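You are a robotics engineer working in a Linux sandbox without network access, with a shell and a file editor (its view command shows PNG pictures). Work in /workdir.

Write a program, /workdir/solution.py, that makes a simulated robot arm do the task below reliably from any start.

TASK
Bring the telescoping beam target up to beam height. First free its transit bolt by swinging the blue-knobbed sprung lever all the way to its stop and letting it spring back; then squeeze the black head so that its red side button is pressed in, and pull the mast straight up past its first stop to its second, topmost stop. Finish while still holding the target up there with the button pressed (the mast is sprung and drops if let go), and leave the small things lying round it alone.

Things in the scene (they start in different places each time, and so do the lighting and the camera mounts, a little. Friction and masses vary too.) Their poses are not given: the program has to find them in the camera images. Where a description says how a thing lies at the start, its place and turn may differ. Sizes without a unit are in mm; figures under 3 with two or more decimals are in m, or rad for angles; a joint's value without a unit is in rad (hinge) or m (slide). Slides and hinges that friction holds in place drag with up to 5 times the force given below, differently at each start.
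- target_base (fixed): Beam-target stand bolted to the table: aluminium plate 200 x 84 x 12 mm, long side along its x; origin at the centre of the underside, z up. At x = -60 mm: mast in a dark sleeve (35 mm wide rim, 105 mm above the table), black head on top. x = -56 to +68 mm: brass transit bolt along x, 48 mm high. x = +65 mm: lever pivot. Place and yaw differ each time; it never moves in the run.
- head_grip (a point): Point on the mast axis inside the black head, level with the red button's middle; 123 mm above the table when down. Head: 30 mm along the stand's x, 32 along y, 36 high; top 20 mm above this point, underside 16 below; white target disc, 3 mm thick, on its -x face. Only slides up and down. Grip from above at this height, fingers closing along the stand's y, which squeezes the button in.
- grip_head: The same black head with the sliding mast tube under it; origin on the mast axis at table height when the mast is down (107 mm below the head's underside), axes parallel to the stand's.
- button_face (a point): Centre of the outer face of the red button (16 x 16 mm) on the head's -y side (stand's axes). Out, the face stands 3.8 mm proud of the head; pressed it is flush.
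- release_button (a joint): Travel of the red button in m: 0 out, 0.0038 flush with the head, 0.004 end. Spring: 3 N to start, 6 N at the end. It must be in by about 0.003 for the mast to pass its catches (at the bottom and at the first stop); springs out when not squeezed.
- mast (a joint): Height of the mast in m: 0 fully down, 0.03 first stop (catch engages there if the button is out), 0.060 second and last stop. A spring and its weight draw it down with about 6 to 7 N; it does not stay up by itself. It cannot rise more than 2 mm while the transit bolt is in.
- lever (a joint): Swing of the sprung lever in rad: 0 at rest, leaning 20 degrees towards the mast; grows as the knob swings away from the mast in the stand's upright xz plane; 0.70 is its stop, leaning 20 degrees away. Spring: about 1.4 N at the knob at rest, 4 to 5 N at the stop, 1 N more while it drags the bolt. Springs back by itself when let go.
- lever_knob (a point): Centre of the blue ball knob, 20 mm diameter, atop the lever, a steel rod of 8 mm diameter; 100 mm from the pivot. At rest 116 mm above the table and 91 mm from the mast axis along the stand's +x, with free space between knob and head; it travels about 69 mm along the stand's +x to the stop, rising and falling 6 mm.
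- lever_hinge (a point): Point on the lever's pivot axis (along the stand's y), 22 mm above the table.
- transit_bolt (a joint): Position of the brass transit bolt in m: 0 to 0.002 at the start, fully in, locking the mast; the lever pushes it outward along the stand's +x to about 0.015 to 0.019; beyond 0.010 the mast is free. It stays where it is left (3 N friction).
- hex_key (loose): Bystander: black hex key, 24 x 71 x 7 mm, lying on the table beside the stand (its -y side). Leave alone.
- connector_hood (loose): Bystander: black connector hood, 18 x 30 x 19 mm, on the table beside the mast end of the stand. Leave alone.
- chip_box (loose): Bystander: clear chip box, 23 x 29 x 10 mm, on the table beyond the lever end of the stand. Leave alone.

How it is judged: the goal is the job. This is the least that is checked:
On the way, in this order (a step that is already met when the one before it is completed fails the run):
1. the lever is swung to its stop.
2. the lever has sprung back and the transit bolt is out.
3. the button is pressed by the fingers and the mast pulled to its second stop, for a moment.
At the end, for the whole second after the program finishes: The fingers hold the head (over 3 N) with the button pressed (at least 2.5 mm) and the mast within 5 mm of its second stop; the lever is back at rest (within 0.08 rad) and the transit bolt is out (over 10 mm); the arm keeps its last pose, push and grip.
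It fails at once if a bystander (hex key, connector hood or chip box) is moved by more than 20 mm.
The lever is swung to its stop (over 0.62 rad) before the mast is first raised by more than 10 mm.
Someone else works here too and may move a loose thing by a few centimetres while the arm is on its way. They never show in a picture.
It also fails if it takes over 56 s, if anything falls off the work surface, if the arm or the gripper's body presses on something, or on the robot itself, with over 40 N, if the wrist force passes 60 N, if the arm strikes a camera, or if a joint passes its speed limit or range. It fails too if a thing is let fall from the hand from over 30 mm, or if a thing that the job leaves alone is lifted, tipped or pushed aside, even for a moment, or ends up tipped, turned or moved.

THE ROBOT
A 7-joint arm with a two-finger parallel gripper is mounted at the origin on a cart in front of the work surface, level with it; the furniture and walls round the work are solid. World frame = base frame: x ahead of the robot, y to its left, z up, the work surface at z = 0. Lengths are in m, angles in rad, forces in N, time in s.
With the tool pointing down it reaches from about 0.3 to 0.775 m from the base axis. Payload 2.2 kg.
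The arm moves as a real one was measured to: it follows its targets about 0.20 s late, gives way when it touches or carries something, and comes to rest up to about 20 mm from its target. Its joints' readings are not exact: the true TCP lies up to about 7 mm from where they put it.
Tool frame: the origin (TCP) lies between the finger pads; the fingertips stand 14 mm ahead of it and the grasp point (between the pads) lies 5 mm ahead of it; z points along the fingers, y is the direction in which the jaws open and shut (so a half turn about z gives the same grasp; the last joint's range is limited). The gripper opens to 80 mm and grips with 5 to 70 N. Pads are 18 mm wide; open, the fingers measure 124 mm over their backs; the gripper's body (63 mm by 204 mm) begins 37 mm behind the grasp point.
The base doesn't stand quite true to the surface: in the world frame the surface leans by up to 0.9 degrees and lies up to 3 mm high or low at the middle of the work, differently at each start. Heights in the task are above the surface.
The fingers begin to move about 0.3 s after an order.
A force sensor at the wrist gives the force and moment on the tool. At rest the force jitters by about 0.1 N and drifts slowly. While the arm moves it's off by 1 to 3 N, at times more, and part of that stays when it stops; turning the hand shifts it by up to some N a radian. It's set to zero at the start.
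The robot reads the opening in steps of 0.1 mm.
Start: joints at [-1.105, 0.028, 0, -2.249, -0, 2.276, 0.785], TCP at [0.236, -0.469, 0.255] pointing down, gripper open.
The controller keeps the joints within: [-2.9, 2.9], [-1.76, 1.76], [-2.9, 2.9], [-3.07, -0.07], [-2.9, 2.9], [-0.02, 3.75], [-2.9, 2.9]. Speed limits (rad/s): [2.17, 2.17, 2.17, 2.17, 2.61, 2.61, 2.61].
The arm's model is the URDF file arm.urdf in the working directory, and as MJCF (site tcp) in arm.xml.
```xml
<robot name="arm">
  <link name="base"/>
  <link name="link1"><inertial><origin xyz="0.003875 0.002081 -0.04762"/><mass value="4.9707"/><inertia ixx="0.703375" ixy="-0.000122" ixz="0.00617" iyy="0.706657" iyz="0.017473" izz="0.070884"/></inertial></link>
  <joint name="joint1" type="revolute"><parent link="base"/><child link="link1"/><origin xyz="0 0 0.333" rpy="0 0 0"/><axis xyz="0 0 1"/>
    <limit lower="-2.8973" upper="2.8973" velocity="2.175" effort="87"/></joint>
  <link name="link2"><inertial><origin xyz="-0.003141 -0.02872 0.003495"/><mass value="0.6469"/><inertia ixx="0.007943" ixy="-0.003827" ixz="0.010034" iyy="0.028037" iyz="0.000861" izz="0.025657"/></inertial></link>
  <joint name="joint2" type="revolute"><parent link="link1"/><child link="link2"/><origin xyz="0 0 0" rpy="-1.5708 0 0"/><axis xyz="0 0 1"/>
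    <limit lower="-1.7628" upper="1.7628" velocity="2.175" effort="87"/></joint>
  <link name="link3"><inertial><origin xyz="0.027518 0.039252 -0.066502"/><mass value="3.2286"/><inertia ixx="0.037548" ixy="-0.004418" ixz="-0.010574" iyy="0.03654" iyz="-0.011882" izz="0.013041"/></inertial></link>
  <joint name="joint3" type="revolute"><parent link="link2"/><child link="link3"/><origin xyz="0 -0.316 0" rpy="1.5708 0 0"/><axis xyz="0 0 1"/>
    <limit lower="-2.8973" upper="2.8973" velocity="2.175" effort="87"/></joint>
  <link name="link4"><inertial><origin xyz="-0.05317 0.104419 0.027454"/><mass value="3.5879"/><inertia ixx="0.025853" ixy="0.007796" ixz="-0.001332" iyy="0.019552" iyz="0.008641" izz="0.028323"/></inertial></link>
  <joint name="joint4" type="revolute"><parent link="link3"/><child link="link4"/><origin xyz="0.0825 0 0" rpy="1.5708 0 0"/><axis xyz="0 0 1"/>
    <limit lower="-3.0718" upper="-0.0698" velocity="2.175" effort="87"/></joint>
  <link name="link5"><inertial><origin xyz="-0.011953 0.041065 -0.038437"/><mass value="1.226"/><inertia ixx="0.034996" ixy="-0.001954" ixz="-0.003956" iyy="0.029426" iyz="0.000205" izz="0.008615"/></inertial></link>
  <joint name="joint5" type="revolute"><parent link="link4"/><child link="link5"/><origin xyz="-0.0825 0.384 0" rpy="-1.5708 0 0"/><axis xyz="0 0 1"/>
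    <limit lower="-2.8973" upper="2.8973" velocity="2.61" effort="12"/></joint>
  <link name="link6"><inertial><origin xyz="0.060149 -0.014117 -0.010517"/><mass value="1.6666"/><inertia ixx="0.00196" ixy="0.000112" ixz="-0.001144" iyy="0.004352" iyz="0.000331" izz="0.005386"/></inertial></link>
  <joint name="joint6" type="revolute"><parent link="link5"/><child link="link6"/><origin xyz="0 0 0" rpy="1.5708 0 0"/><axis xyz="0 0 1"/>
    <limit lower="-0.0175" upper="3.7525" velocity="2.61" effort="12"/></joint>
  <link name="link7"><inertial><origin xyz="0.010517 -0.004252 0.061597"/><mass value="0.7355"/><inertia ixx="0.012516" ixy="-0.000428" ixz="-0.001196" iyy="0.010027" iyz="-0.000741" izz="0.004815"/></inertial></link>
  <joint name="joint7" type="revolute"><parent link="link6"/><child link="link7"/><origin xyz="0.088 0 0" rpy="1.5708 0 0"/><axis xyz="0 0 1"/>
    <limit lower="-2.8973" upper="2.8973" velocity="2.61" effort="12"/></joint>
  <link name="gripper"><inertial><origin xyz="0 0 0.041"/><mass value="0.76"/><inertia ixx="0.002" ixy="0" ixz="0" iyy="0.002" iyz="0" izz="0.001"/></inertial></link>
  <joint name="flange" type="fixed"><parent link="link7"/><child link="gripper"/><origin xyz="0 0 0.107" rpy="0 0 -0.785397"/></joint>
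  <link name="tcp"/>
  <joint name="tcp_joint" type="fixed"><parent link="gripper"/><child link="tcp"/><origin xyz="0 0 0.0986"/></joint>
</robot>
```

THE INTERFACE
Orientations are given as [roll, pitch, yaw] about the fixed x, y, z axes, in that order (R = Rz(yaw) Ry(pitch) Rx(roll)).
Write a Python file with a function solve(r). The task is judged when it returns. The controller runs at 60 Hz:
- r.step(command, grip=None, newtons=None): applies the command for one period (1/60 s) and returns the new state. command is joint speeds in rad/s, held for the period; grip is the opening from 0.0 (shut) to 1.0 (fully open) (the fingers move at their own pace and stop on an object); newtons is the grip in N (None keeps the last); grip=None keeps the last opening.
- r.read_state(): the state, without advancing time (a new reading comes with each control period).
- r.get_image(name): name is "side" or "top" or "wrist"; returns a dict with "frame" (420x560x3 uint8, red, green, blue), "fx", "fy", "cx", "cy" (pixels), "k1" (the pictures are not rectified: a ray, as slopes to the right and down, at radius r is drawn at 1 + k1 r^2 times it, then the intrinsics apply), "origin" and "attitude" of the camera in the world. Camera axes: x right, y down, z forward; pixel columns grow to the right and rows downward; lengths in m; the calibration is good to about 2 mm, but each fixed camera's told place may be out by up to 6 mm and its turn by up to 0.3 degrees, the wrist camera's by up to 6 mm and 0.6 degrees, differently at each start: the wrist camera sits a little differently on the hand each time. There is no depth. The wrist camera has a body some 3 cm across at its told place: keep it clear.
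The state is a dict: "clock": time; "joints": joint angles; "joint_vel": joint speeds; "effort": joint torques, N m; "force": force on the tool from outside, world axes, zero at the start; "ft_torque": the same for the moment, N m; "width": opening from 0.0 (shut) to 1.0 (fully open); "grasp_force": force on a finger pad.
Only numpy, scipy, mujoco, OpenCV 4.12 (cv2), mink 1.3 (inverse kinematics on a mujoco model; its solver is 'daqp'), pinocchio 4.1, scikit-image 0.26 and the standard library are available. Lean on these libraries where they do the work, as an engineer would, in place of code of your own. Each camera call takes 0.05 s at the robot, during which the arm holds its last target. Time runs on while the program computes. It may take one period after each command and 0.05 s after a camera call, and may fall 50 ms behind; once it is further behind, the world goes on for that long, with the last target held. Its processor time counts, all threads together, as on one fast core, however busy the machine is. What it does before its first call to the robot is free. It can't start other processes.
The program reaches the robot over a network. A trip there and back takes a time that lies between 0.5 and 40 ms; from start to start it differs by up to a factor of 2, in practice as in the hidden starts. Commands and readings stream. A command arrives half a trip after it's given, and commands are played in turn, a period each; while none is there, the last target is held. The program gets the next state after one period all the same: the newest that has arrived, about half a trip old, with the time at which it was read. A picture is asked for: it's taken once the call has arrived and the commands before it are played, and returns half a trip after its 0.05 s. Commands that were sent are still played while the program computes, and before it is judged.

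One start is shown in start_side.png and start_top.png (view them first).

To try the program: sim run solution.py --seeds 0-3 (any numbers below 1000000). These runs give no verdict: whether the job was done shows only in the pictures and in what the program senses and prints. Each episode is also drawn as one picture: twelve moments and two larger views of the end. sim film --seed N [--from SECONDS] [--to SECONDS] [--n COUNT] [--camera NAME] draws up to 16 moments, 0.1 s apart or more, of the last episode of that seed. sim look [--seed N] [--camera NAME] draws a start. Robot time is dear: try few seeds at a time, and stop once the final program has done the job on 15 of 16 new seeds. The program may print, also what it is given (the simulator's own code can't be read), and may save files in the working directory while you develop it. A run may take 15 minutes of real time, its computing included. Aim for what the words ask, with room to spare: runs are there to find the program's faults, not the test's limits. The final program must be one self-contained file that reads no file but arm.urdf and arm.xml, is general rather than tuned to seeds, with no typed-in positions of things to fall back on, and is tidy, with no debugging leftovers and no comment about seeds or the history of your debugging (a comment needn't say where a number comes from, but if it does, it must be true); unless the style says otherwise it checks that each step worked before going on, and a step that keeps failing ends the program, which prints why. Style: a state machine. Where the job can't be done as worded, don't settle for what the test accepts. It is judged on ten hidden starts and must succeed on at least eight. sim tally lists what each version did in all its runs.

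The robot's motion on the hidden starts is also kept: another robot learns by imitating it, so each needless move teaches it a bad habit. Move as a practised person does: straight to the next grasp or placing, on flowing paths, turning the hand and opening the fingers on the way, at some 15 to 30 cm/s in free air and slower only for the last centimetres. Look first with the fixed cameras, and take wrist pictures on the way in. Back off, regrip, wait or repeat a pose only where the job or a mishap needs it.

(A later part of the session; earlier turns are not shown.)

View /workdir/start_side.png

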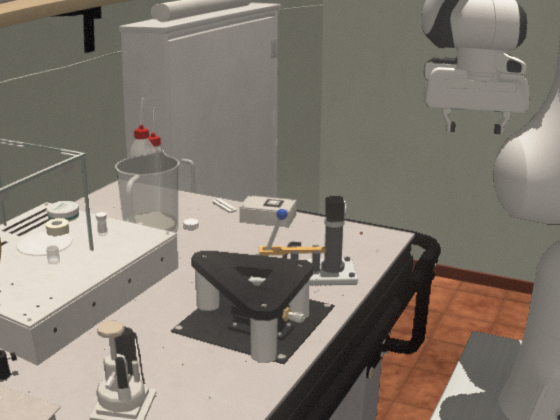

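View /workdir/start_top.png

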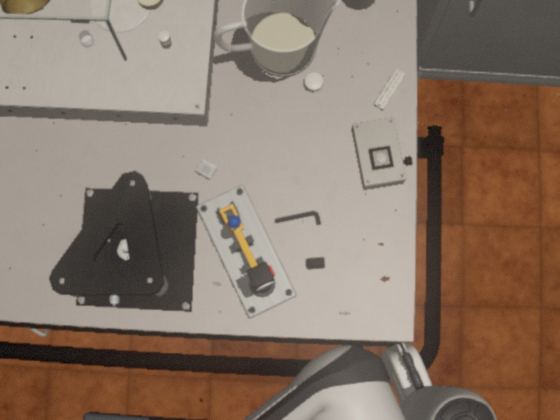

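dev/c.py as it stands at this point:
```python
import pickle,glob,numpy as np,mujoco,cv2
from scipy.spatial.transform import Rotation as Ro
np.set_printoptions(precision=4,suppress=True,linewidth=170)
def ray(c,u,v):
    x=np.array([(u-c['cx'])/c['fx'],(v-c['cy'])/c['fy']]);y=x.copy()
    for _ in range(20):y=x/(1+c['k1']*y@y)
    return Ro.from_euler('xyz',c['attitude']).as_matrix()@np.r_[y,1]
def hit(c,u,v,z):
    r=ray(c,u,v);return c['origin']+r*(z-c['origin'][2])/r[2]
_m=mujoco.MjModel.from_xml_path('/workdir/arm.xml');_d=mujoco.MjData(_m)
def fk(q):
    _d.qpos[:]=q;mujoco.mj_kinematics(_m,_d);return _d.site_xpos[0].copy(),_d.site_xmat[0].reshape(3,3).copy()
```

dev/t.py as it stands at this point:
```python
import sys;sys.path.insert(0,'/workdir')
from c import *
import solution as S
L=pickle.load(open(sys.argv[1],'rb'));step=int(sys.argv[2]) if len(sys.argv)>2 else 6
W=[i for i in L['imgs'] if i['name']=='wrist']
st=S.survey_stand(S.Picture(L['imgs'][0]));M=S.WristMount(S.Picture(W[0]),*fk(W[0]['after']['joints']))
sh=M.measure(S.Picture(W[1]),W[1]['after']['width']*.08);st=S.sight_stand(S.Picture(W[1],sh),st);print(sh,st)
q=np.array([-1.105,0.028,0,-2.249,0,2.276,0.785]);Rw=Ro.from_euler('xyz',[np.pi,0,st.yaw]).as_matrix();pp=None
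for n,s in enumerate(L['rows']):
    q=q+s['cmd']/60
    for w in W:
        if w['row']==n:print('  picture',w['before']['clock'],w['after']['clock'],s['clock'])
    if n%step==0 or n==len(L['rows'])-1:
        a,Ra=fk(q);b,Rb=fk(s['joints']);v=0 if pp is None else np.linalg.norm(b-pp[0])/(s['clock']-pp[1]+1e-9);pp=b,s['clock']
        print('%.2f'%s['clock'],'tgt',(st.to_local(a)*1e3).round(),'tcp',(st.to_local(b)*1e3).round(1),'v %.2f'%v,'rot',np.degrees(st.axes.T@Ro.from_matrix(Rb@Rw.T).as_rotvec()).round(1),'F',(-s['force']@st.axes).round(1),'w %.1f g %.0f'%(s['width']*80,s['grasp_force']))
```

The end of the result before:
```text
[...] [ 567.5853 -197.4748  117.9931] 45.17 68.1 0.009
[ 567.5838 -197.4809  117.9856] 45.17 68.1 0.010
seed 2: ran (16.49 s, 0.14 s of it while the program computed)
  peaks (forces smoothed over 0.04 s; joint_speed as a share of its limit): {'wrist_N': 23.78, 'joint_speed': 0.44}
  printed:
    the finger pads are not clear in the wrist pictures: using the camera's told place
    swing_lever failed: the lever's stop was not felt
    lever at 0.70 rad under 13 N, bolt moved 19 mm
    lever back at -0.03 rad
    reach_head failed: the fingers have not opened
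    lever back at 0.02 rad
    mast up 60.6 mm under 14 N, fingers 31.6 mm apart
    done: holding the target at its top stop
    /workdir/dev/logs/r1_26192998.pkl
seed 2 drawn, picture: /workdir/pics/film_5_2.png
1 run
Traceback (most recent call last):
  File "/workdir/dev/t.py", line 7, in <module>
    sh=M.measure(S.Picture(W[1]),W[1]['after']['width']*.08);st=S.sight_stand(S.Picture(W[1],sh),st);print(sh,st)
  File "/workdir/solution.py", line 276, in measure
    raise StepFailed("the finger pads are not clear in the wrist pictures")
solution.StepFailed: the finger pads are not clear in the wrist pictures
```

```bash
cd /workdir; python3 - <<'E'
s=open('dev/t.py').read()
s=s.replace("sh=M.measure(S.Picture(W[1]),W[1]['after']['width']*.08);","""try: sh=M.measure(S.Picture(W[1]),W[1]['after']['width']*.08)
except Exception as e: print(e);sh=np.zeros(3)
""")
s+='''
I=[w['frame'][...,::-1] for w in W];I+=[I[0]*0]*(-len(I)%3)
cv2.imwrite('dev/m.png',np.vstack([np.hstack(I[i:i+3]) for i in range(0,len(I),3)]))
'''
open('dev/t.py','w').write(s)
E
python3 dev/t.py dev/logs/r1_*
```

View /workdir/dev/m.png

```text
the finger pads are not clear in the wrist pictures
[0. 0. 0.] Stand(knob=array([ 0.5509, -0.2938,  0.1164]), yaw=-0.18445876240730286)
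  picture 0.0583 0.1333 0.15
0.15 tgt [-247. -230.  254.] tcp [-247.6 -229.1  249.7] v 0.00 rot [  0.3   0.5 -52.7] F [ 0.1 -0.  -0. ] w 80.0 g 0
0.25 tgt [-244. -227.  254.] tcp [-247.6 -229.1  249.7] v 0.00 rot [  0.3   0.5 -52.7] F [-0.1  0.2  0. ] w 80.0 g 0
0.35 tgt [-237. -219.  253.] tcp [-247.3 -228.9  249.7] v 0.00 rot [  0.3   0.5 -52.7] F [0.3 0.6 0.1] w 80.0 g 0
0.45 tgt [-225. -208.  253.] tcp [-244.8 -226.6  249.4] v 0.03 rot [  0.3   0.5 -52.2] F [0.4 0.8 0.4] w 80.0 g 0
0.55 tgt [-210. -192.  251.] tcp [-237.7 -220.1  248.5] v 0.10 rot [  0.3   0.6 -50.6] F [ 0.5  0.3 -0.5] w 73.9 g 0
0.65 tgt [-194. -174.  250.] tcp [-225.4 -208.8  247.1] v 0.17 rot [  0.4   0.6 -47.9] F [ 1.5  0.  -0.2] w 64.4 g 0
0.75 tgt [-176. -155.  248.] tcp [-209.  -193.1  245.3] v 0.23 rot [  0.4   0.5 -44.2] F [-0.3  1.   0.5] w 54.5 g 0
0.85 tgt [-157. -135.  246.] tcp [-190.6 -174.1  243.5] v 0.27 rot [  0.3   0.4 -40. ] F [-0.3  0.3 -0.1] w 44.6 g 0
0.95 tgt [-139. -116.  244.] tcp [-171.9 -153.3  242.1] v 0.28 rot [  0.3   0.2 -35.4] F [-0.1  0.  -0.2] w 34.7 g 0
1.05 tgt [-120.  -98.  241.] tcp [-153.9 -131.8  241.4] v 0.28 rot [  0.3  -0.1 -30.7] F [-0.5  0.3 -0.2] w 24.7 g 0
1.15 tgt [-100.  -81.  236.] tcp [-137.  -110.8  240.8] v 0.27 rot [  0.2  -0.3 -26.1] F [-0.2  0.6 -1.8] w 14.8 g 0
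1.25 tgt [-80. -66. 230.] tcp [-121.6  -90.8  238.2] v 0.25 rot [ -0.   -0.5 -21.7] F [0.1 0.1 0.5] w 4.9 g 0
1.35 tgt [-60. -52. 223.] tcp [-105.9  -72.6  234.3] v 0.24 rot [ -0.3  -0.4 -17.5] F [ 1.2 -0.   1.2] w 0.6 g 0
1.45 tgt [-41. -39. 216.] tcp [-89.  -56.7 229.4] v 0.24 rot [ -0.5  -0.4 -13.7] F [ 0.  -0.8  1.2] w 0.4 g 0
1.55 tgt [-24. -28. 207.] tcp [-71.  -42.8 223.4] v 0.23 rot [ -0.6  -0.3 -10.4] F [-0.3 -1.1  0.6] w 0.4 g 0
1.65 tgt [ -9. -19. 198.] tcp [-53.2 -30.6 216.1] v 0.23 rot [-0.5 -0.1 -7.8] F [-0.  -0.6 -0.1] w 0.4 g 0
1.75 tgt [  1. -13. 189.] tcp [-36.8 -20.4 207.5] v 0.21 rot [-0.3 -0.  -5.6] F [-0.5  0.2  0.2] w 0.4 g 0
1.85 tgt [  6.  -9. 179.] tcp [-22.9 -12.6 197.8] v 0.19 rot [-0.   0.1 -4.2] F [-0.7 -0.8  0.4] w 0.4 g 0
  picture 1.8833 1.95 1.9667
2.02 tgt [  7.  -9. 170.] tcp [ -7.5  -5.4 180.6] v 0.15 rot [ 0.2  0.3 -3.8] F [ 0.2 -1.1  0.4] w 0.4 g 0
2.12 tgt [  5.  -9. 159.] tcp [ -3.5  -4.3 172.1] v 0.09 rot [ 0.4  0.4 -3.9] F [-0.3 -0.8  0.5] w 0.4 g 0
2.22 tgt [  2.  -9. 148.] tcp [ -2.   -4.6 164.5] v 0.08 rot [ 0.4  0.3 -3.7] F [ 0.2 -0.7  0.2] w 0.4 g 0
2.32 tgt [ -1.  -9. 137.] tcp [ -1.1  -4.8 156.3] v 0.08 rot [ 0.3  0.2 -3.3] F [-0.3 -0.3 -0.2] w 0.4 g 0
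2.42 tgt [ -2.  -8. 129.] tcp [ -1.1  -5.  146.5] v 0.10 rot [ 0.1  0.2 -2.8] F [ 0.7 -0.5 -0.3] w 0.4 g 0
2.52 tgt [  0.  -7. 126.] tcp [ -2.5  -4.9 135.8] v 0.11 rot [-0.   0.1 -2.3] F [ 0.  -0.1  0. ] w 0.4 g 0
2.62 tgt [  6.  -5. 128.] tcp [ -3.5  -4.2 126.9] v 0.09 rot [ 0.   0.2 -1.8] F [ 0.4 -0.4  0.6] w 0.4 g 0
2.72 tgt [ 15.  -4. 130.] tcp [ -3.2  -3.3 122.3] v 0.05 rot [ 0.1  0.1 -1.4] F [ 0.4 -0.1  0.8] w 0.4 g 0
2.82 tgt [ 27.  -3. 132.] tcp [ -0.3  -1.7 122.4] v 0.03 rot [ 0.  -0.  -1.1] F [1.3 0.4 1.1] w 0.4 g 0
2.92 tgt [ 39.  -2. 133.] tcp [  7.8   0.3 126. ] v 0.09 rot [-0.1 -0.7 -0.7] F [ 0.7 -0.7  0.2] w 0.4 g 0
3.02 tgt [ 52.  -2. 132.] tcp [ 18.6   2.4 129.9] v 0.12 rot [-0.2 -1.3 -0.3] F [ 0.5  0.2 -0.2] w 0.4 g 1
3.12 tgt [ 63.  -3. 130.] tcp [ 28.1   2.5 133.1] v 0.10 rot [-0.4 -1.   0.1] F [ 4.5 -0.6 -4.5] w 0.4 g 2
3.22 tgt [ 74.  -3. 127.] tcp [ 37.6   2.  136. ] v 0.10 rot [-0.4 -0.6  0.3] F [ 4.4  0.4 -4.5] w 0.4 g 2
3.32 tgt [ 83.  -4. 123.] tcp [ 48.    1.6 137. ] v 0.10 rot [-0.4 -0.3  0.5] F [ 3.8 -0.  -5. ] w 0.4 g 2
3.42 tgt [ 89.  -4. 118.] tcp [ 58.2   1.3 134.8] v 0.10 rot [-0.3 -0.1  0.7] F [ 4.2 -0.6 -4.9] w 0.4 g 2
3.52 tgt [ 93.  -5. 115.] tcp [ 67.1   0.8 130. ] v 0.10 rot [-0.1  0.1  0.8] F [ 3.5 -1.5 -5. ] w 0.4 g 2
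3.62 tgt [ 95.  -5. 114.] tcp [ 74.    0.1 124.1] v 0.09 rot [0.1 0.3 0.9] F [ 4.6 -0.  -4.6] w 0.4 g 2
3.72 tgt [ 98.  -5. 114.] tcp [ 79.   -0.7 118.9] v 0.07 rot [0.2 0.3 0.8] F [ 4.5 -0.3 -4.4] w 0.4 g 2
3.82 tgt [100.  -5. 116.] tcp [ 82.4  -1.3 115.4] v 0.05 rot [0.3 0.4 0.6] F [ 5.1 -1.1 -3.7] w 0.4 g 2
3.92 tgt [103.  -4. 118.] tcp [ 85.   -1.4 114.5] v 0.03 rot [0.4 0.4 0.3] F [ 6.  -0.9 -2.7] w 0.4 g 3
4.02 tgt [106.  -4. 121.] tcp [ 86.   -1.4 114.4] v 0.01 rot [0.3 0.7 0.1] F [ 6.6 -0.7 -1.2] w 0.4 g 4
4.12 tgt [110.  -3. 124.] tcp [ 86.9  -1.4 114.3] v 0.01 rot [ 0.3  0.9 -0. ] F [ 7.1 -0.2 -0.4] w 0.4 g 4
4.22 tgt [114.  -3. 127.] tcp [ 87.7  -1.4 114.2] v 0.01 rot [ 0.2  1.1 -0.1] F [ 9.6 -0.7 -0.9] w 0.4 g 5
4.32 tgt [119.  -2. 129.] tcp [ 88.   -1.3 114.4] v 0.00 rot [ 0.2  1.5 -0.2] F [11.2 -0.6  0.8] w 0.4 g 5
4.42 tgt [123.  -2. 134.] tcp [ 88.3  -1.3 114.5] v 0.00 rot [ 0.2  1.8 -0.2] F [13.6 -0.3  1.4] w 0.5 g 7
4.52 tgt [123.  -1. 147.] tcp [ 88.7  -1.4 114.7] v 0.00 rot [ 0.2  2.1 -0.2] F [16.2 -0.4  2.5] w 0.5 g 8
4.62 tgt [122.  -1. 168.] tcp [ 88.7  -1.4 115.2] v 0.00 rot [ 0.2  2.3 -0.2] F [15.2 -0.6  8.6] w 0.5 g 7
4.72 tgt [120.  -1. 192.] tcp [ 88.8  -1.6 115.8] v 0.01 rot [ 0.1  2.3 -0.2] F [15.1 -1.4 14.1] w 0.5 g 8
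4.82 tgt [118.  -1. 212.] tcp [ 88.8  -1.9 119.6] v 0.04 rot [ 0.   2.4 -0.2] F [16.5 -2.5 16.4] w 0.4 g 8
4.92 tgt [117.   0. 225.] tcp [ 89.6  -2.7 132.4] v 0.13 rot [-0.3  2.2 -0.1] F [16.9 -0.2 16.3] w 0.4 g 8
5.02 tgt [108.   1. 234.] tcp [100.7  -4.  161.4] v 0.31 rot [-1.1 -0.3 -0.2] F [0.8 0.8 2.6] w 0.4 g 0
5.12 tgt [ 89.   2. 233.] tcp [114.   -2.2 200.5] v 0.41 rot [-1.7 -3.7 -0.2] F [-1.4  0.7 -0.9] w 0.4 g 0
5.22 tgt [ 61.   2. 225.] tcp [114.1   0.3 225.7] v 0.25 rot [-1.9 -5.2 -0.4] F [-1.8 -0.4 -1.8] w 0.4 g 0
5.32 tgt [ 31.   2. 214.] tcp [100.1   1.2 230.9] v 0.15 rot [-1.7 -4.7 -0.4] F [-1.6 -1.2 -1. ] w 0.4 g 0
5.42 tgt [  2.   2. 204.] tcp [ 75.7  -0.2 221.3] v 0.26 rot [-1.  -2.7 -0.4] F [ 0.8 -1.4 -0.6] w 0.4 g 0
5.52 tgt [-18.   2. 199.] tcp [ 47.6  -2.8 206.4] v 0.32 rot [-0.2 -0.8 -0.4] F [ 1.6  0.4 -0.3] w 0.4 g 0
5.62 tgt [-28.   3. 198.] tcp [ 20.2  -4.7 193.3] v 0.30 rot [ 0.4  0.5 -0.4] F [0.7 0.  0.4] w 0.4 g 0
5.72 tgt [-27.   5. 200.] tcp [ -2.   -4.8 185.9] v 0.23 rot [ 0.7  1.3 -0.4] F [0.3 0.5 0.5] w 0.4 g 0
5.82 tgt [-21.   6. 204.] tcp [-15.5  -3.  185. ] v 0.14 rot [ 0.6  1.4 -0.3] F [1.  0.1 1.3] w 0.4 g 0
5.92 tgt [-14.   6. 208.] tcp [-19.6   0.2 188.7] v 0.06 rot [ 0.3  1.2 -0.1] F [1.  0.3 0.2] w 0.4 g 0
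6.02 tgt [ -8.   6. 210.] tcp [-18.    3.  194.4] v 0.07 rot [-0.   0.7  0.2] F [ 0.2 -0.5 -0. ] w 0.4 g 0
  picture 6.05 6.1167 6.1333
6.18 tgt [ -4.   5. 209.] tcp [-13.8   5.  200.6] v 0.05 rot [-0.3 -0.1  0.5] F [-0.1 -0.7  0.1] w 0.4 g 0
6.28 tgt [ -2.   3. 201.] tcp [-11.9   4.8 202.5] v 0.03 rot [-0.4 -0.3  0.6] F [-0.2 -0.   0.2] w 0.4 g 0
6.38 tgt [ -0.   1. 186.] tcp [-11.    4.5 202.8] v 0.01 rot [-0.4 -0.4  0.6] F [ 0.1 -0.2 -0.4] w 0.4 g 0
6.48 tgt [  0.  -0. 168.] tcp [-10.1   4.6 198.4] v 0.04 rot [-0.2 -0.5  0.5] F [-0.1 -0.9 -1.4] w 0.4 g 0
6.58 tgt [  1.  -2. 148.] tcp [ -9.    4.  187.3] v 0.11 rot [ 0.2 -0.6  0.4] F [-0.8 -0.1 -0.5] w 0.4 g 0
6.68 tgt [  2.  -3. 131.] tcp [ -8.3   2.7 170. ] v 0.17 rot [ 0.7 -0.5  0.2] F [ 0.1 -0.5  0.6] w 0.4 g 0
6.78 tgt [  5.  -4. 120.] tcp [ -8.6   1.1 149.6] v 0.21 rot [ 1.  -0.3  0.1] F [-0.6 -0.5  0.7] w 0.4 g 0
6.88 tgt [ 10.  -4. 119.] tcp [ -8.7  -0.1 130.4] v 0.19 rot [ 1. -0.  0.] F [-0.5  0.1 -0.1] w 0.4 g 0
6.98 tgt [ 18.  -5. 123.] tcp [ -6.5  -0.6 117.2] v 0.13 rot [ 1.   0.2 -0. ] F [-0.1  0.2  0.8] w 0.4 g 0
7.08 tgt [ 27.  -5. 129.] tcp [ -0.7  -0.6 112.9] v 0.07 rot [ 0.8  0.2 -0.1] F [ 0.7 -0.4  0.9] w 0.4 g 0
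7.18 tgt [ 38.  -5. 134.] tcp [  9.3  -0.7 116.3] v 0.11 rot [ 0.4 -0.5 -0.1] F [-0.  -0.1  0.2] w 0.4 g 0
7.28 tgt [ 48.  -5. 137.] tcp [ 19.7  -0.5 123.1] v 0.12 rot [-0.  -1.  -0.1] F [ 1.   0.5 -0.1] w 0.4 g 1
7.38 tgt [ 57.  -5. 137.] tcp [ 28.   -0.1 129.1] v 0.10 rot [-0.3 -0.9 -0.1] F [ 1.9 -0.1  1.3] w 0.4 g 1
7.48 tgt [ 67.  -5. 136.] tcp [ 35.9  -0.  132.7] v 0.09 rot [-0.4 -0.5 -0.1] F [1.8 0.4 1.4] w 0.4 g 1
7.58 tgt [ 76.  -5. 134.] tcp [ 44.2  -0.4 134.5] v 0.09 rot [-0.4 -0.2 -0.2] F [ 2.5 -0.2 -2.2] w 0.4 g 1
7.68 tgt [ 84.  -5. 131.] tcp [ 53.2  -0.8 135.7] v 0.09 rot [-0.4 -0.  -0.2] F [ 3.   0.4 -3.2] w 0.4 g 2
7.78 tgt [ 89.  -5. 127.] tcp [ 62.2  -1.1 136. ] v 0.09 rot [-0.4  0.  -0.2] F [ 4.1 -0.2 -3.1] w 0.4 g 2
7.88 tgt [ 92.  -5. 124.] tcp [ 70.   -1.4 134.4] v 0.08 rot [-0.3  0.  -0.2] F [ 3.4  0.6 -3.9] w 0.4 g 2
7.98 tgt [ 94.  -5. 121.] tcp [ 75.9  -1.6 130.8] v 0.07 rot [-0.2  0.1 -0.2] F [ 3.4 -0.5 -3.9] w 0.4 g 2
8.08 tgt [ 97.  -5. 120.] tcp [ 79.9  -1.7 126.3] v 0.06 rot [-0.   0.1 -0.2] F [ 3.6 -0.8 -3.9] w 0.4 g 2
8.18 tgt [ 99.  -5. 120.] tcp [ 83.   -1.9 122.4] v 0.05 rot [ 0.1  0.2 -0.1] F [ 3.4  0.  -3.5] w 0.4 g 2
8.28 tgt [102.  -4. 121.] tcp [ 85.8  -2.  120.3] v 0.04 rot [ 0.2  0.1 -0.1] F [ 3.7 -0.4 -3.2] w 0.4 g 2
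8.38 tgt [105.  -4. 122.] tcp [ 87.6  -2.  119.9] v 0.02 rot [ 0.2  0.3 -0.1] F [ 7.6 -0.7 -5.4] w 0.4 g 4
8.48 tgt [109.  -4. 124.] tcp [ 87.6  -2.  120.1] v 0.00 rot [ 0.2  0.8 -0.1] F [ 7.2 -0.4 -2.9] w 0.4 g 4
8.58 tgt [113.  -3. 125.] tcp [ 87.9  -2.  120.2] v 0.00 rot [ 0.2  1.1 -0.1] F [ 9.6 -0.5 -2.2] w 0.4 g 5
8.68 tgt [119.  -3. 127.] tcp [ 88.1  -2.  120.2] v 0.00 rot [ 0.1  1.5 -0.2] F [12.  -0.7 -2.6] w 0.4 g 6
  picture 8.7167 8.7917 8.8083
8.86 tgt [122.  -2. 128.] tcp [ 88.7  -2.1 120.3] v 0.00 rot [ 0.1  2.1 -0.2] F [16.6 -0.8 -3.4] w 0.4 g 8
8.96 tgt [121.  -2. 129.] tcp [ 88.8  -2.1 120.4] v 0.00 rot [ 0.1  2.4 -0.2] F [17.9 -1.  -3.2] w 0.4 g 9
9.06 tgt [117.  -2. 131.] tcp [ 88.8  -2.1 120.4] v 0.00 rot [ 0.1  2.4 -0.2] F [18.1 -1.1 -3.2] w 0.4 g 9
9.16 tgt [109.  -2. 133.] tcp [ 88.8  -2.1 120.4] v 0.00 rot [ 0.1  2.4 -0.2] F [17.8 -1.1 -3. ] w 0.4 g 9
9.26 tgt [ 97.  -2. 134.] tcp [ 88.8  -2.1 120.3] v 0.00 rot [ 0.   2.1 -0.2] F [17.1 -1.3 -4.1] w 0.4 g 9
9.36 tgt [ 82.  -1. 136.] tcp [ 88.1  -2.1 120.2] v 0.01 rot [-0.1  1.  -0.1] F [10.8 -1.7 -2.6] w 0.4 g 6
9.46 tgt [ 62.  -1. 137.] tcp [ 87.   -2.  120.1] v 0.01 rot [-0.4 -0.8 -0.1] F [ 3.3 -1.3 -0.7] w 0.4 g 2
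9.56 tgt [ 39.  -1. 138.] tcp [ 81.9  -1.9 120.9] v 0.05 rot [-0.7 -2.2 -0.1] F [ 1.8 -1.6 -2.3] w 0.4 g 2
9.66 tgt [ 15.  -1. 138.] tcp [ 69.   -1.4 122.4] v 0.13 rot [-0.8 -2.7 -0.2] F [ 1.1 -2.2 -1.1] w 0.4 g 2
9.76 tgt [ -6.  -0. 137.] tcp [ 49.1  -0.9 122.1] v 0.20 rot [-0.8 -2.2 -0.5] F [ 1.9 -1.   2.5] w 0.4 g 1
9.86 tgt [-22.  -0. 138.] tcp [ 26.6  -1.9 120.5] v 0.23 rot [-0.8 -1.5 -0.7] F [ 0.9 -0.9  2. ] w 0.4 g 1
  picture 9.9417 10.0083 10.025
10.03 tgt [-34.   0. 138.] tcp [ -5.7  -5.  122.4] v 0.19 rot [-0.6 -0.7 -0.8] F [ 1.  -1.  -0.7] w 0.4 g 0
10.12 tgt [-41.   2. 139.] tcp [-19.   -5.2 125.4] v 0.14 rot [-0.6 -0.5 -0.7] F [ 0.2  0.5 -0.1] w 5.2 g 0
10.22 tgt [-44.   3. 138.] tcp [-27.8  -3.5 127.7] v 0.09 rot [-0.6 -0.3 -0.6] F [ 0.1  0.3 -0.3] w 14.4 g 0
10.32 tgt [-42.   3. 137.] tcp [-30.    0.2 129. ] v 0.05 rot [-0.4 -0.9 -0.3] F [-8.4 -0.1  5.3] w 24.3 g 4
10.43 tgt [-41.   2. 136.] tcp [-29.8   5.1 129.1] v 0.05 rot [-0.2 -1.1  0. ] F [-4.5 -3.1  0.9] w 34.2 g 2
10.53 tgt [-40.   0. 135.] tcp [-30.1   8.  128.8] v 0.03 rot [-0.  -1.   0.2] F [-0.6 -1.  -0.1] w 44.2 g 0
10.62 tgt [-40.  -2. 134.] tcp [-32.6   6.3 127.5] v 0.03 rot [ 0.  -0.8  0.1] F [-0.2 -0.7  0.4] w 54.1 g 0
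10.72 tgt [-30.  -3. 133.] tcp [-34.9   2.9 126.6] v 0.04 rot [ 0.  -0.7 -0.1] F [ 0.1 -0.8  0.3] w 59.3 g 0
10.82 tgt [-13.  -3. 132.] tcp [-36.1   0.3 126.4] v 0.03 rot [ 0.  -0.5 -0.2] F [0.7 0.2 0.5] w 59.9 g 0
10.93 tgt [ -3.  -3. 131.] tcp [-32.6  -0.8 128.2] v 0.04 rot [ 0.  -0.4 -0.2] F [ 0.9  0.2 -0.3] w 60.0 g 0
11.03 tgt [  0.  -3. 129.] tcp [-23.   -1.  130.7] v 0.10 rot [ 0.1 -0.4  0. ] F [ 0.2 -0.  -0.8] w 60.0 g 0
11.12 tgt [  3.  -2. 127.] tcp [-13.5   0.2 130.9] v 0.10 rot [ 0.3 -0.4  0.3] F [-0.1 -0.5 -0.8] w 60.0 g 0
  picture 11.2083 11.275 11.2917
11.29 tgt [  3.  -3. 125.] tcp [ -4.8   1.6 126.1] v 0.06 rot [ 0.6 -0.2  0.6] F [ 0.  -0.6 -0.4] w 60.0 g 0
11.39 tgt [ -0.  -3. 125.] tcp [ -2.9   1.5 122.6] v 0.04 rot [ 0.7 -0.1  0.6] F [0.1 0.2 0.2] w 60.0 g 0
11.49 tgt [ -7.  -3. 126.] tcp [ -2.7   0.9 120.3] v 0.02 rot [0.8 0.  0.5] F [-0.2 -0.1  0.5] w 60.0 g 0
11.59 tgt [-17.  -3. 128.] tcp [ -3.4  -0.2 119.6] v 0.01 rot [0.8 0.1 0.2] F [-0.3 -0.4  0. ] w 60.0 g 0
11.69 tgt [-30.  -3. 130.] tcp [ -5.3  -1.2 118.6] v 0.02 rot [0.8 0.3 0.1] F [-0.6  0.1  0.1] w 60.0 g 0
11.79 tgt [-43.  -2. 133.] tcp [-11.3  -1.2 117.3] v 0.06 rot [ 0.8  0.8 -0.1] F [-0.6 -0.2 -0.4] w 60.0 g 0
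11.89 tgt [-56.  -1. 136.] tcp [-20.9  -1.  117.6] v 0.10 rot [ 0.7  1.2 -0.2] F [-0.6  0.2  0.2] w 60.0 g 0
11.99 tgt [-66.  -1. 139.] tcp [-32.3  -1.5 119.9] v 0.12 rot [ 0.4  1.3 -0.5] F [-0.1 -0.1 -0.5] w 60.0 g 0
12.09 tgt [-71.  -0. 141.] tcp [-44.4  -2.3 123.4] v 0.13 rot [ 0.   1.1 -0.8] F [ 0.6 -0.6  0.1] w 60.0 g 0
12.19 tgt [-72.   1. 142.] tcp [-55.3  -2.5 127.1] v 0.11 rot [-0.4  0.9 -1.1] F [-0.3  0.3 -0.3] w 60.0 g 0
12.29 tgt [-70.   2. 142.] tcp [-62.9  -1.6 130.3] v 0.08 rot [-0.7  0.6 -1.1] F [0.3 0.2 0. ] w 60.0 g 0
12.39 tgt [-67.   2. 141.] tcp [-66.4   0.2 132.7] v 0.05 rot [-0.9  0.4 -1. ] F [ 0.4 -0.3 -0.3] w 60.0 g 0
12.49 tgt [-64.   2. 140.] tcp [-66.7   2.  133.8] v 0.02 rot [-1.   0.1 -0.7] F [-0.1  0.2  0.1] w 60.0 g 0
12.59 tgt [-62.   1. 139.] tcp [-65.8   3.1 134.1] v 0.01 rot [-1.   0.  -0.3] F [0.  0.1 0.4] w 56.7 g 0
12.69 tgt [-59.   0. 137.] tcp [-65.4   3.5 134.3] v 0.01 rot [-1.  -0.1 -0. ] F [-0.   0.  -0.2] w 47.6 g 0
12.79 tgt [-58.  -0. 136.] tcp [-65.5   3.2 134.3] v 0.00 rot [-0.9 -0.1  0.2] F [ 0.  -0.3 -0. ] w 37.8 g 0
12.89 tgt [-58.  -0. 137.] tcp [-65.3   3.8 134.3] v 0.01 rot [-0.7 -0.1  0.2] F [ 3.5 -7.7 -5.1] w 31.6 g 40
12.99 tgt [-58.  -0. 140.] tcp [-65.3   3.9 134.3] v 0.00 rot [-0.6 -0.2  0.3] F [ 4.  -2.1 -2.7] w 31.6 g 40
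13.09 tgt [-58.  -0. 147.] tcp [-65.3   3.9 134.3] v 0.00 rot [-0.6 -0.2  0.3] F [ 4.3 -2.5 -2.9] w 31.6 g 40
13.19 tgt [-58.  -0. 156.] tcp [-65.3   3.9 134.4] v 0.00 rot [-0.6 -0.2  0.2] F [ 3.2 -1.6  0.4] w 31.6 g 40
13.29 tgt [-59.  -0. 166.] tcp [-65.2   3.8 134.5] v 0.00 rot [-0.5 -0.2  0.3] F [ 1.8 -1.7  5.5] w 31.6 g 40
13.39 tgt [-59.  -0. 177.] tcp [-65.2   3.7 135.9] v 0.01 rot [-0.3 -0.2  0.3] F [ 2.2 -2.3  6.6] w 31.6 g 40
13.49 tgt [-59.  -0. 186.] tcp [-65.2   3.6 141.3] v 0.05 rot [-0.2 -0.   0.3] F [ 3.2 -2.8  6.6] w 31.6 g 40
13.59 tgt [-59.  -0. 194.] tcp [-65.2   3.5 150.1] v 0.09 rot [-0.2  0.1  0.3] F [ 4.3 -1.7  7.1] w 31.6 g 40
13.69 tgt [-59.  -0. 199.] tcp [-65.3   3.4 160.3] v 0.10 rot [-0.3  0.1  0.2] F [ 3.2 -2.   6.4] w 31.6 g 40
13.79 tgt [-59.  -0. 202.] tcp [-65.4   3.3 169.5] v 0.09 rot [-0.4  0.1  0.2] F [ 2.8 -1.2  6. ] w 31.6 g 40
13.89 tgt [-59.  -0. 204.] tcp [-65.5   3.3 175.9] v 0.06 rot [-0.5 -0.   0.2] F [ 2.6 -1.6  5.9] w 31.6 g 40
13.99 tgt [-59.  -0. 207.] tcp [-65.5   3.2 179.4] v 0.04 rot [-0.5 -0.1  0.2] F [ 2.3 -1.5  6.4] w 31.6 g 40
14.09 tgt [-59.  -0. 209.] tcp [-65.5   3.2 181.4] v 0.02 rot [-0.5 -0.   0.2] F [ 1.8 -1.4  6.5] w 31.6 g 40
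14.19 tgt [-59.  -0. 212.] tcp [-65.5   3.1 182.9] v 0.02 rot [-0.4 -0.   0.2] F [ 2.3 -1.7  6.3] w 31.6 g 40
14.29 tgt [-59.  -0. 214.] tcp [-65.5   3.1 184.6] v 0.02 rot [-0.4  0.   0.2] F [ 2.4 -1.9  7.1] w 31.6 g 40
14.39 tgt [-59.  -0. 216.] tcp [-65.5   3.1 186.7] v 0.02 rot [-0.4  0.1  0.2] F [ 2.3 -1.4  6.8] w 31.6 g 40
14.49 tgt [-59.  -0. 219.] tcp [-65.6   3.  189.1] v 0.02 rot [-0.4  0.1  0.2] F [ 2.2 -1.7  6.7] w 31.6 g 40
14.59 tgt [-59.  -0. 221.] tcp [-65.6   3.  191.6] v 0.02 rot [-0.4  0.1  0.2] F [ 2.8 -2.1  6.5] w 31.6 g 40
14.69 tgt [-59.  -0. 224.] tcp [-65.6   3.  194. ] v 0.02 rot [-0.5  0.1  0.2] F [ 2.3 -1.7  6.7] w 31.6 g 40
14.79 tgt [-59.  -0. 225.] tcp [-65.6   3.  194.9] v 0.01 rot [-0.4  0.1  0.2] F [-0.3 -0.4 13.4] w 31.6 g 40
14.89 tgt [-59.  -0. 225.] tcp [-65.6   3.  194.9] v 0.00 rot [-0.4  0.1  0.2] F [-0.3 -0.8 13.8] w 31.6 g 40
14.99 tgt [-59.  -0. 225.] tcp [-65.6   3.  194.9] v 0.00 rot [-0.4  0.1  0.2] F [-0.5 -0.6 13.7] w 31.6 g 40
15.04 tgt [-59.  -0. 225.] tcp [-65.6   3.  194.9] v 0.00 rot [-0.4  0.1  0.2] F [-0.5 -0.6 13.7] w 31.6 g 40
```

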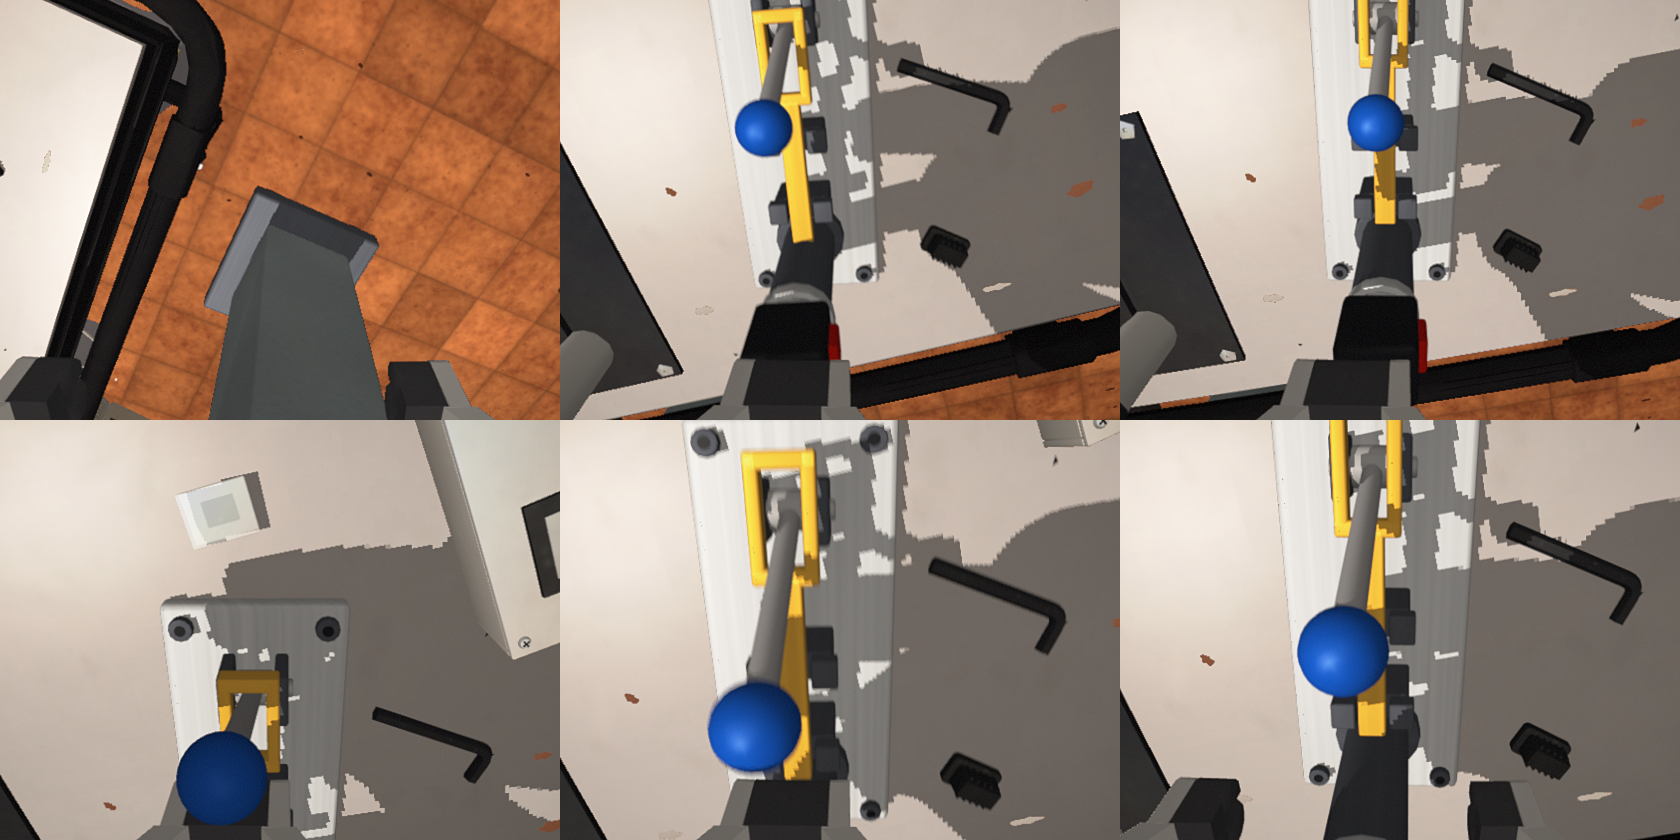

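```bash
cd /workdir; cat > dev/id.py <<'E'
from c import *
import c
def load(f):
    L=pickle.load(open(f,'rb'));R=L['rows']
    t=np.array([s['clock'] for s in R]);q=np.array([s['joints'] for s in R]);v=np.array([s['joint_vel'] for s in R]);e=np.array([s['effort'] for s in R])
    T=np.array([-1.105,0.028,0,-2.249,0,2.276,0.785])+np.cumsum([s['cmd'] for s in R],0)/60
    F=np.array([np.r_[s['force'],s['ft_torque']] for s in R]);G=[];Js=[];Ms=[]
    for a,b in zip(q,v):
        c._d.qpos[:]=a;c._d.qvel[:]=b;mujoco.mj_forward(c._m,c._d);G.append(c._d.qfrc_bias.copy());J=np.zeros((6,7));mujoco.mj_jacSite(c._m,c._d,J[:3],J[3:],0);Js.append(J)
        M=np.zeros((7,7))
        for k in range(7):mujoco.mj_mulM(c._m,c._d,M[k],np.eye(7)[k])
        Ms.append(M)
    ok=np.ones(len(t),bool)
    for i in L['imgs']: ok[max(0,i['row']-1):i['row']+4]=False
    return dict(t=t,q=q,v=v,e=e,T=T,F=F,G=np.array(G),J=np.array(Js),M=np.array(Ms),ok=ok)
if __name__=='__main__':
  D=[load(f) for f in sorted(glob.glob('dev/logs/*.pkl'))]
  for lag in(0,1,2,3):
    print('lag',lag)
    for j in range(7):
        A=[];b=[]
        for d in D:
            E=np.roll(d['T'],lag,0)-d['q'];ok=d['ok'];JJ=d['J']
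            xt=np.einsum('nij,ni->nj',JJ[:,:3],np.einsum('nij,nj->ni',JJ[:,:3],E));xr=np.einsum('nij,ni->nj',JJ[:,3:],np.einsum('nij,nj->ni',JJ[:,3:],E))
            vt=np.einsum('nij,ni->nj',JJ[:,:3],np.einsum('nij,nj->ni',JJ[:,:3],d['v']));vr=np.einsum('nij,ni->nj',JJ[:,3:],np.einsum('nij,nj->ni',JJ[:,3:],d['v']))
            A.append(np.c_[E[:,j],-d['v'][:,j],xt[:,j],xr[:,j],-vt[:,j],-vr[:,j],np.ones(len(E))][ok]);b.append((d['e']-d['G'])[ok,j])
        A=np.vstack(A);b=np.hstack(b);x=np.linalg.lstsq(A,b,rcond=None)[0];print(j,x.round(2),(A@x-b).std().round(3),b.std().round(3))
  print('friction')
  for j in range(7):
    A=[];b=[]
    for d in D:
        acc=np.gradient(d['v'],d['t'],axis=0);r=d['e']-d['G']-np.einsum('nij,nj->ni',d['M'],acc)+np.einsum('nij,ni->nj',d['J'],d['F'])*(np.linalg.norm(d['F'][:,:3],axis=1)>4)[:,None]
        ok=np.abs(d['v'][:,j])>.015
        A.append(np.c_[np.sign(d['v'][:,j]),d['v'][:,j],np.ones(len(r))][ok]);b.append(r[ok,j])
    A=np.vstack(A);b=np.hstack(b);x=np.linalg.lstsq(A,b,rcond=None)[0];print(j,x.round(2),(A@x-b).std().round(3),len(b))
E
python3 dev/id.py
```

```text
lag 0
0 [ 45.14   7.95 229.18  -7.    35.06  -1.36  -0.14] 0.442 1.203
1 [ 29.68   6.41 268.58   8.05  31.22  -0.65  -0.53] 0.56 2.686
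2 [ 46.17   8.41 247.6   -5.15  36.01  -0.6   -0.01] 0.39 1.105
3 [  3.77   3.66 304.42   9.13  25.58   2.6    0.37] 0.608 2.314
4 [ 33.07   4.74 115.95  11.56  12.38   2.44  -0.04] 0.118 0.663
5 [11.61  1.71 96.36 26.08 15.41  2.18  0.06] 0.138 0.814
6 [12.86  3.11 -0.    3.62 -0.    0.57  0.01] 0.125 0.363
lag 1
0 [ 49.54   8.81 243.86  -2.92  32.67  -0.4   -0.16] 0.402 1.203
1 [ 32.2    6.98 286.68   7.84  32.14  -0.45  -0.41] 0.466 2.686
2 [ 43.03   7.13 271.54  -1.48  36.71   0.19  -0.03] 0.351 1.105
3 [  7.48   4.58 320.76   6.81  27.86   1.85   0.3 ] 0.513 2.314
4 [ 33.72   4.61 111.55  12.34  11.7    2.44  -0.03] 0.097 0.663
5 [ 12.42   1.77 107.85  25.84  16.59   2.14   0.04] 0.121 0.814
6 [12.48  2.87 -0.    5.97 -0.    0.99  0.01] 0.107 0.363
lag 2
0 [ 54.4    9.58 258.85   2.63  29.91   0.7   -0.19] 0.362 1.203
1 [ 34.61   7.44 305.95   7.87  32.84  -0.19  -0.29] 0.366 2.686
2 [ 38.83   5.65 296.35   3.16  37.01   1.04  -0.05] 0.312 1.105
3 [ 11.18   5.37 338.29   4.25  30.05   1.15   0.23] 0.405 2.314
4 [ 34.25   4.41 105.79  13.16  11.03   2.41  -0.02] 0.076 0.663
5 [ 13.2    1.8  119.66  25.58  17.5    2.1    0.03] 0.104 0.814
6 [11.97  2.59 -0.    8.6  -0.    1.39  0.01] 0.086 0.363
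lag 3
0 [ 59.67  10.26 274.22   9.46  26.76   1.82  -0.22] 0.324 1.203
1 [ 36.7    7.74 326.33   8.19  33.29   0.14  -0.15] 0.261 2.686
2 [ 33.73   4.02 321.42   8.49  36.86   1.85  -0.07] 0.278 1.105
3 [ 14.32   5.85 357.24   1.59  32.06   0.58   0.16] 0.284 2.314
4 [34.67  4.14 99.34 13.93 10.47  2.36 -0.01] 0.057 0.663
5 [ 13.9    1.77 131.06  25.36  17.92   2.08   0.01] 0.087 0.814
6 [11.39  2.3   0.   11.24 -0.    1.7   0.02] 0.062 0.363
friction
0 [ 0.8   1.97 -0.44] 0.39 824
1 [ 0.91  0.76 -1.8 ] 0.759 982
2 [ 0.61  1.6  -0.22] 0.39 714
3 [0.59 0.19 1.1 ] 0.825 856
4 [0.87 0.03 0.04] 0.159 663
5 [ 1.08 -0.48 -0.07] 0.837 873
6 [ 0.37  0.11 -0.01] 0.024 706
```

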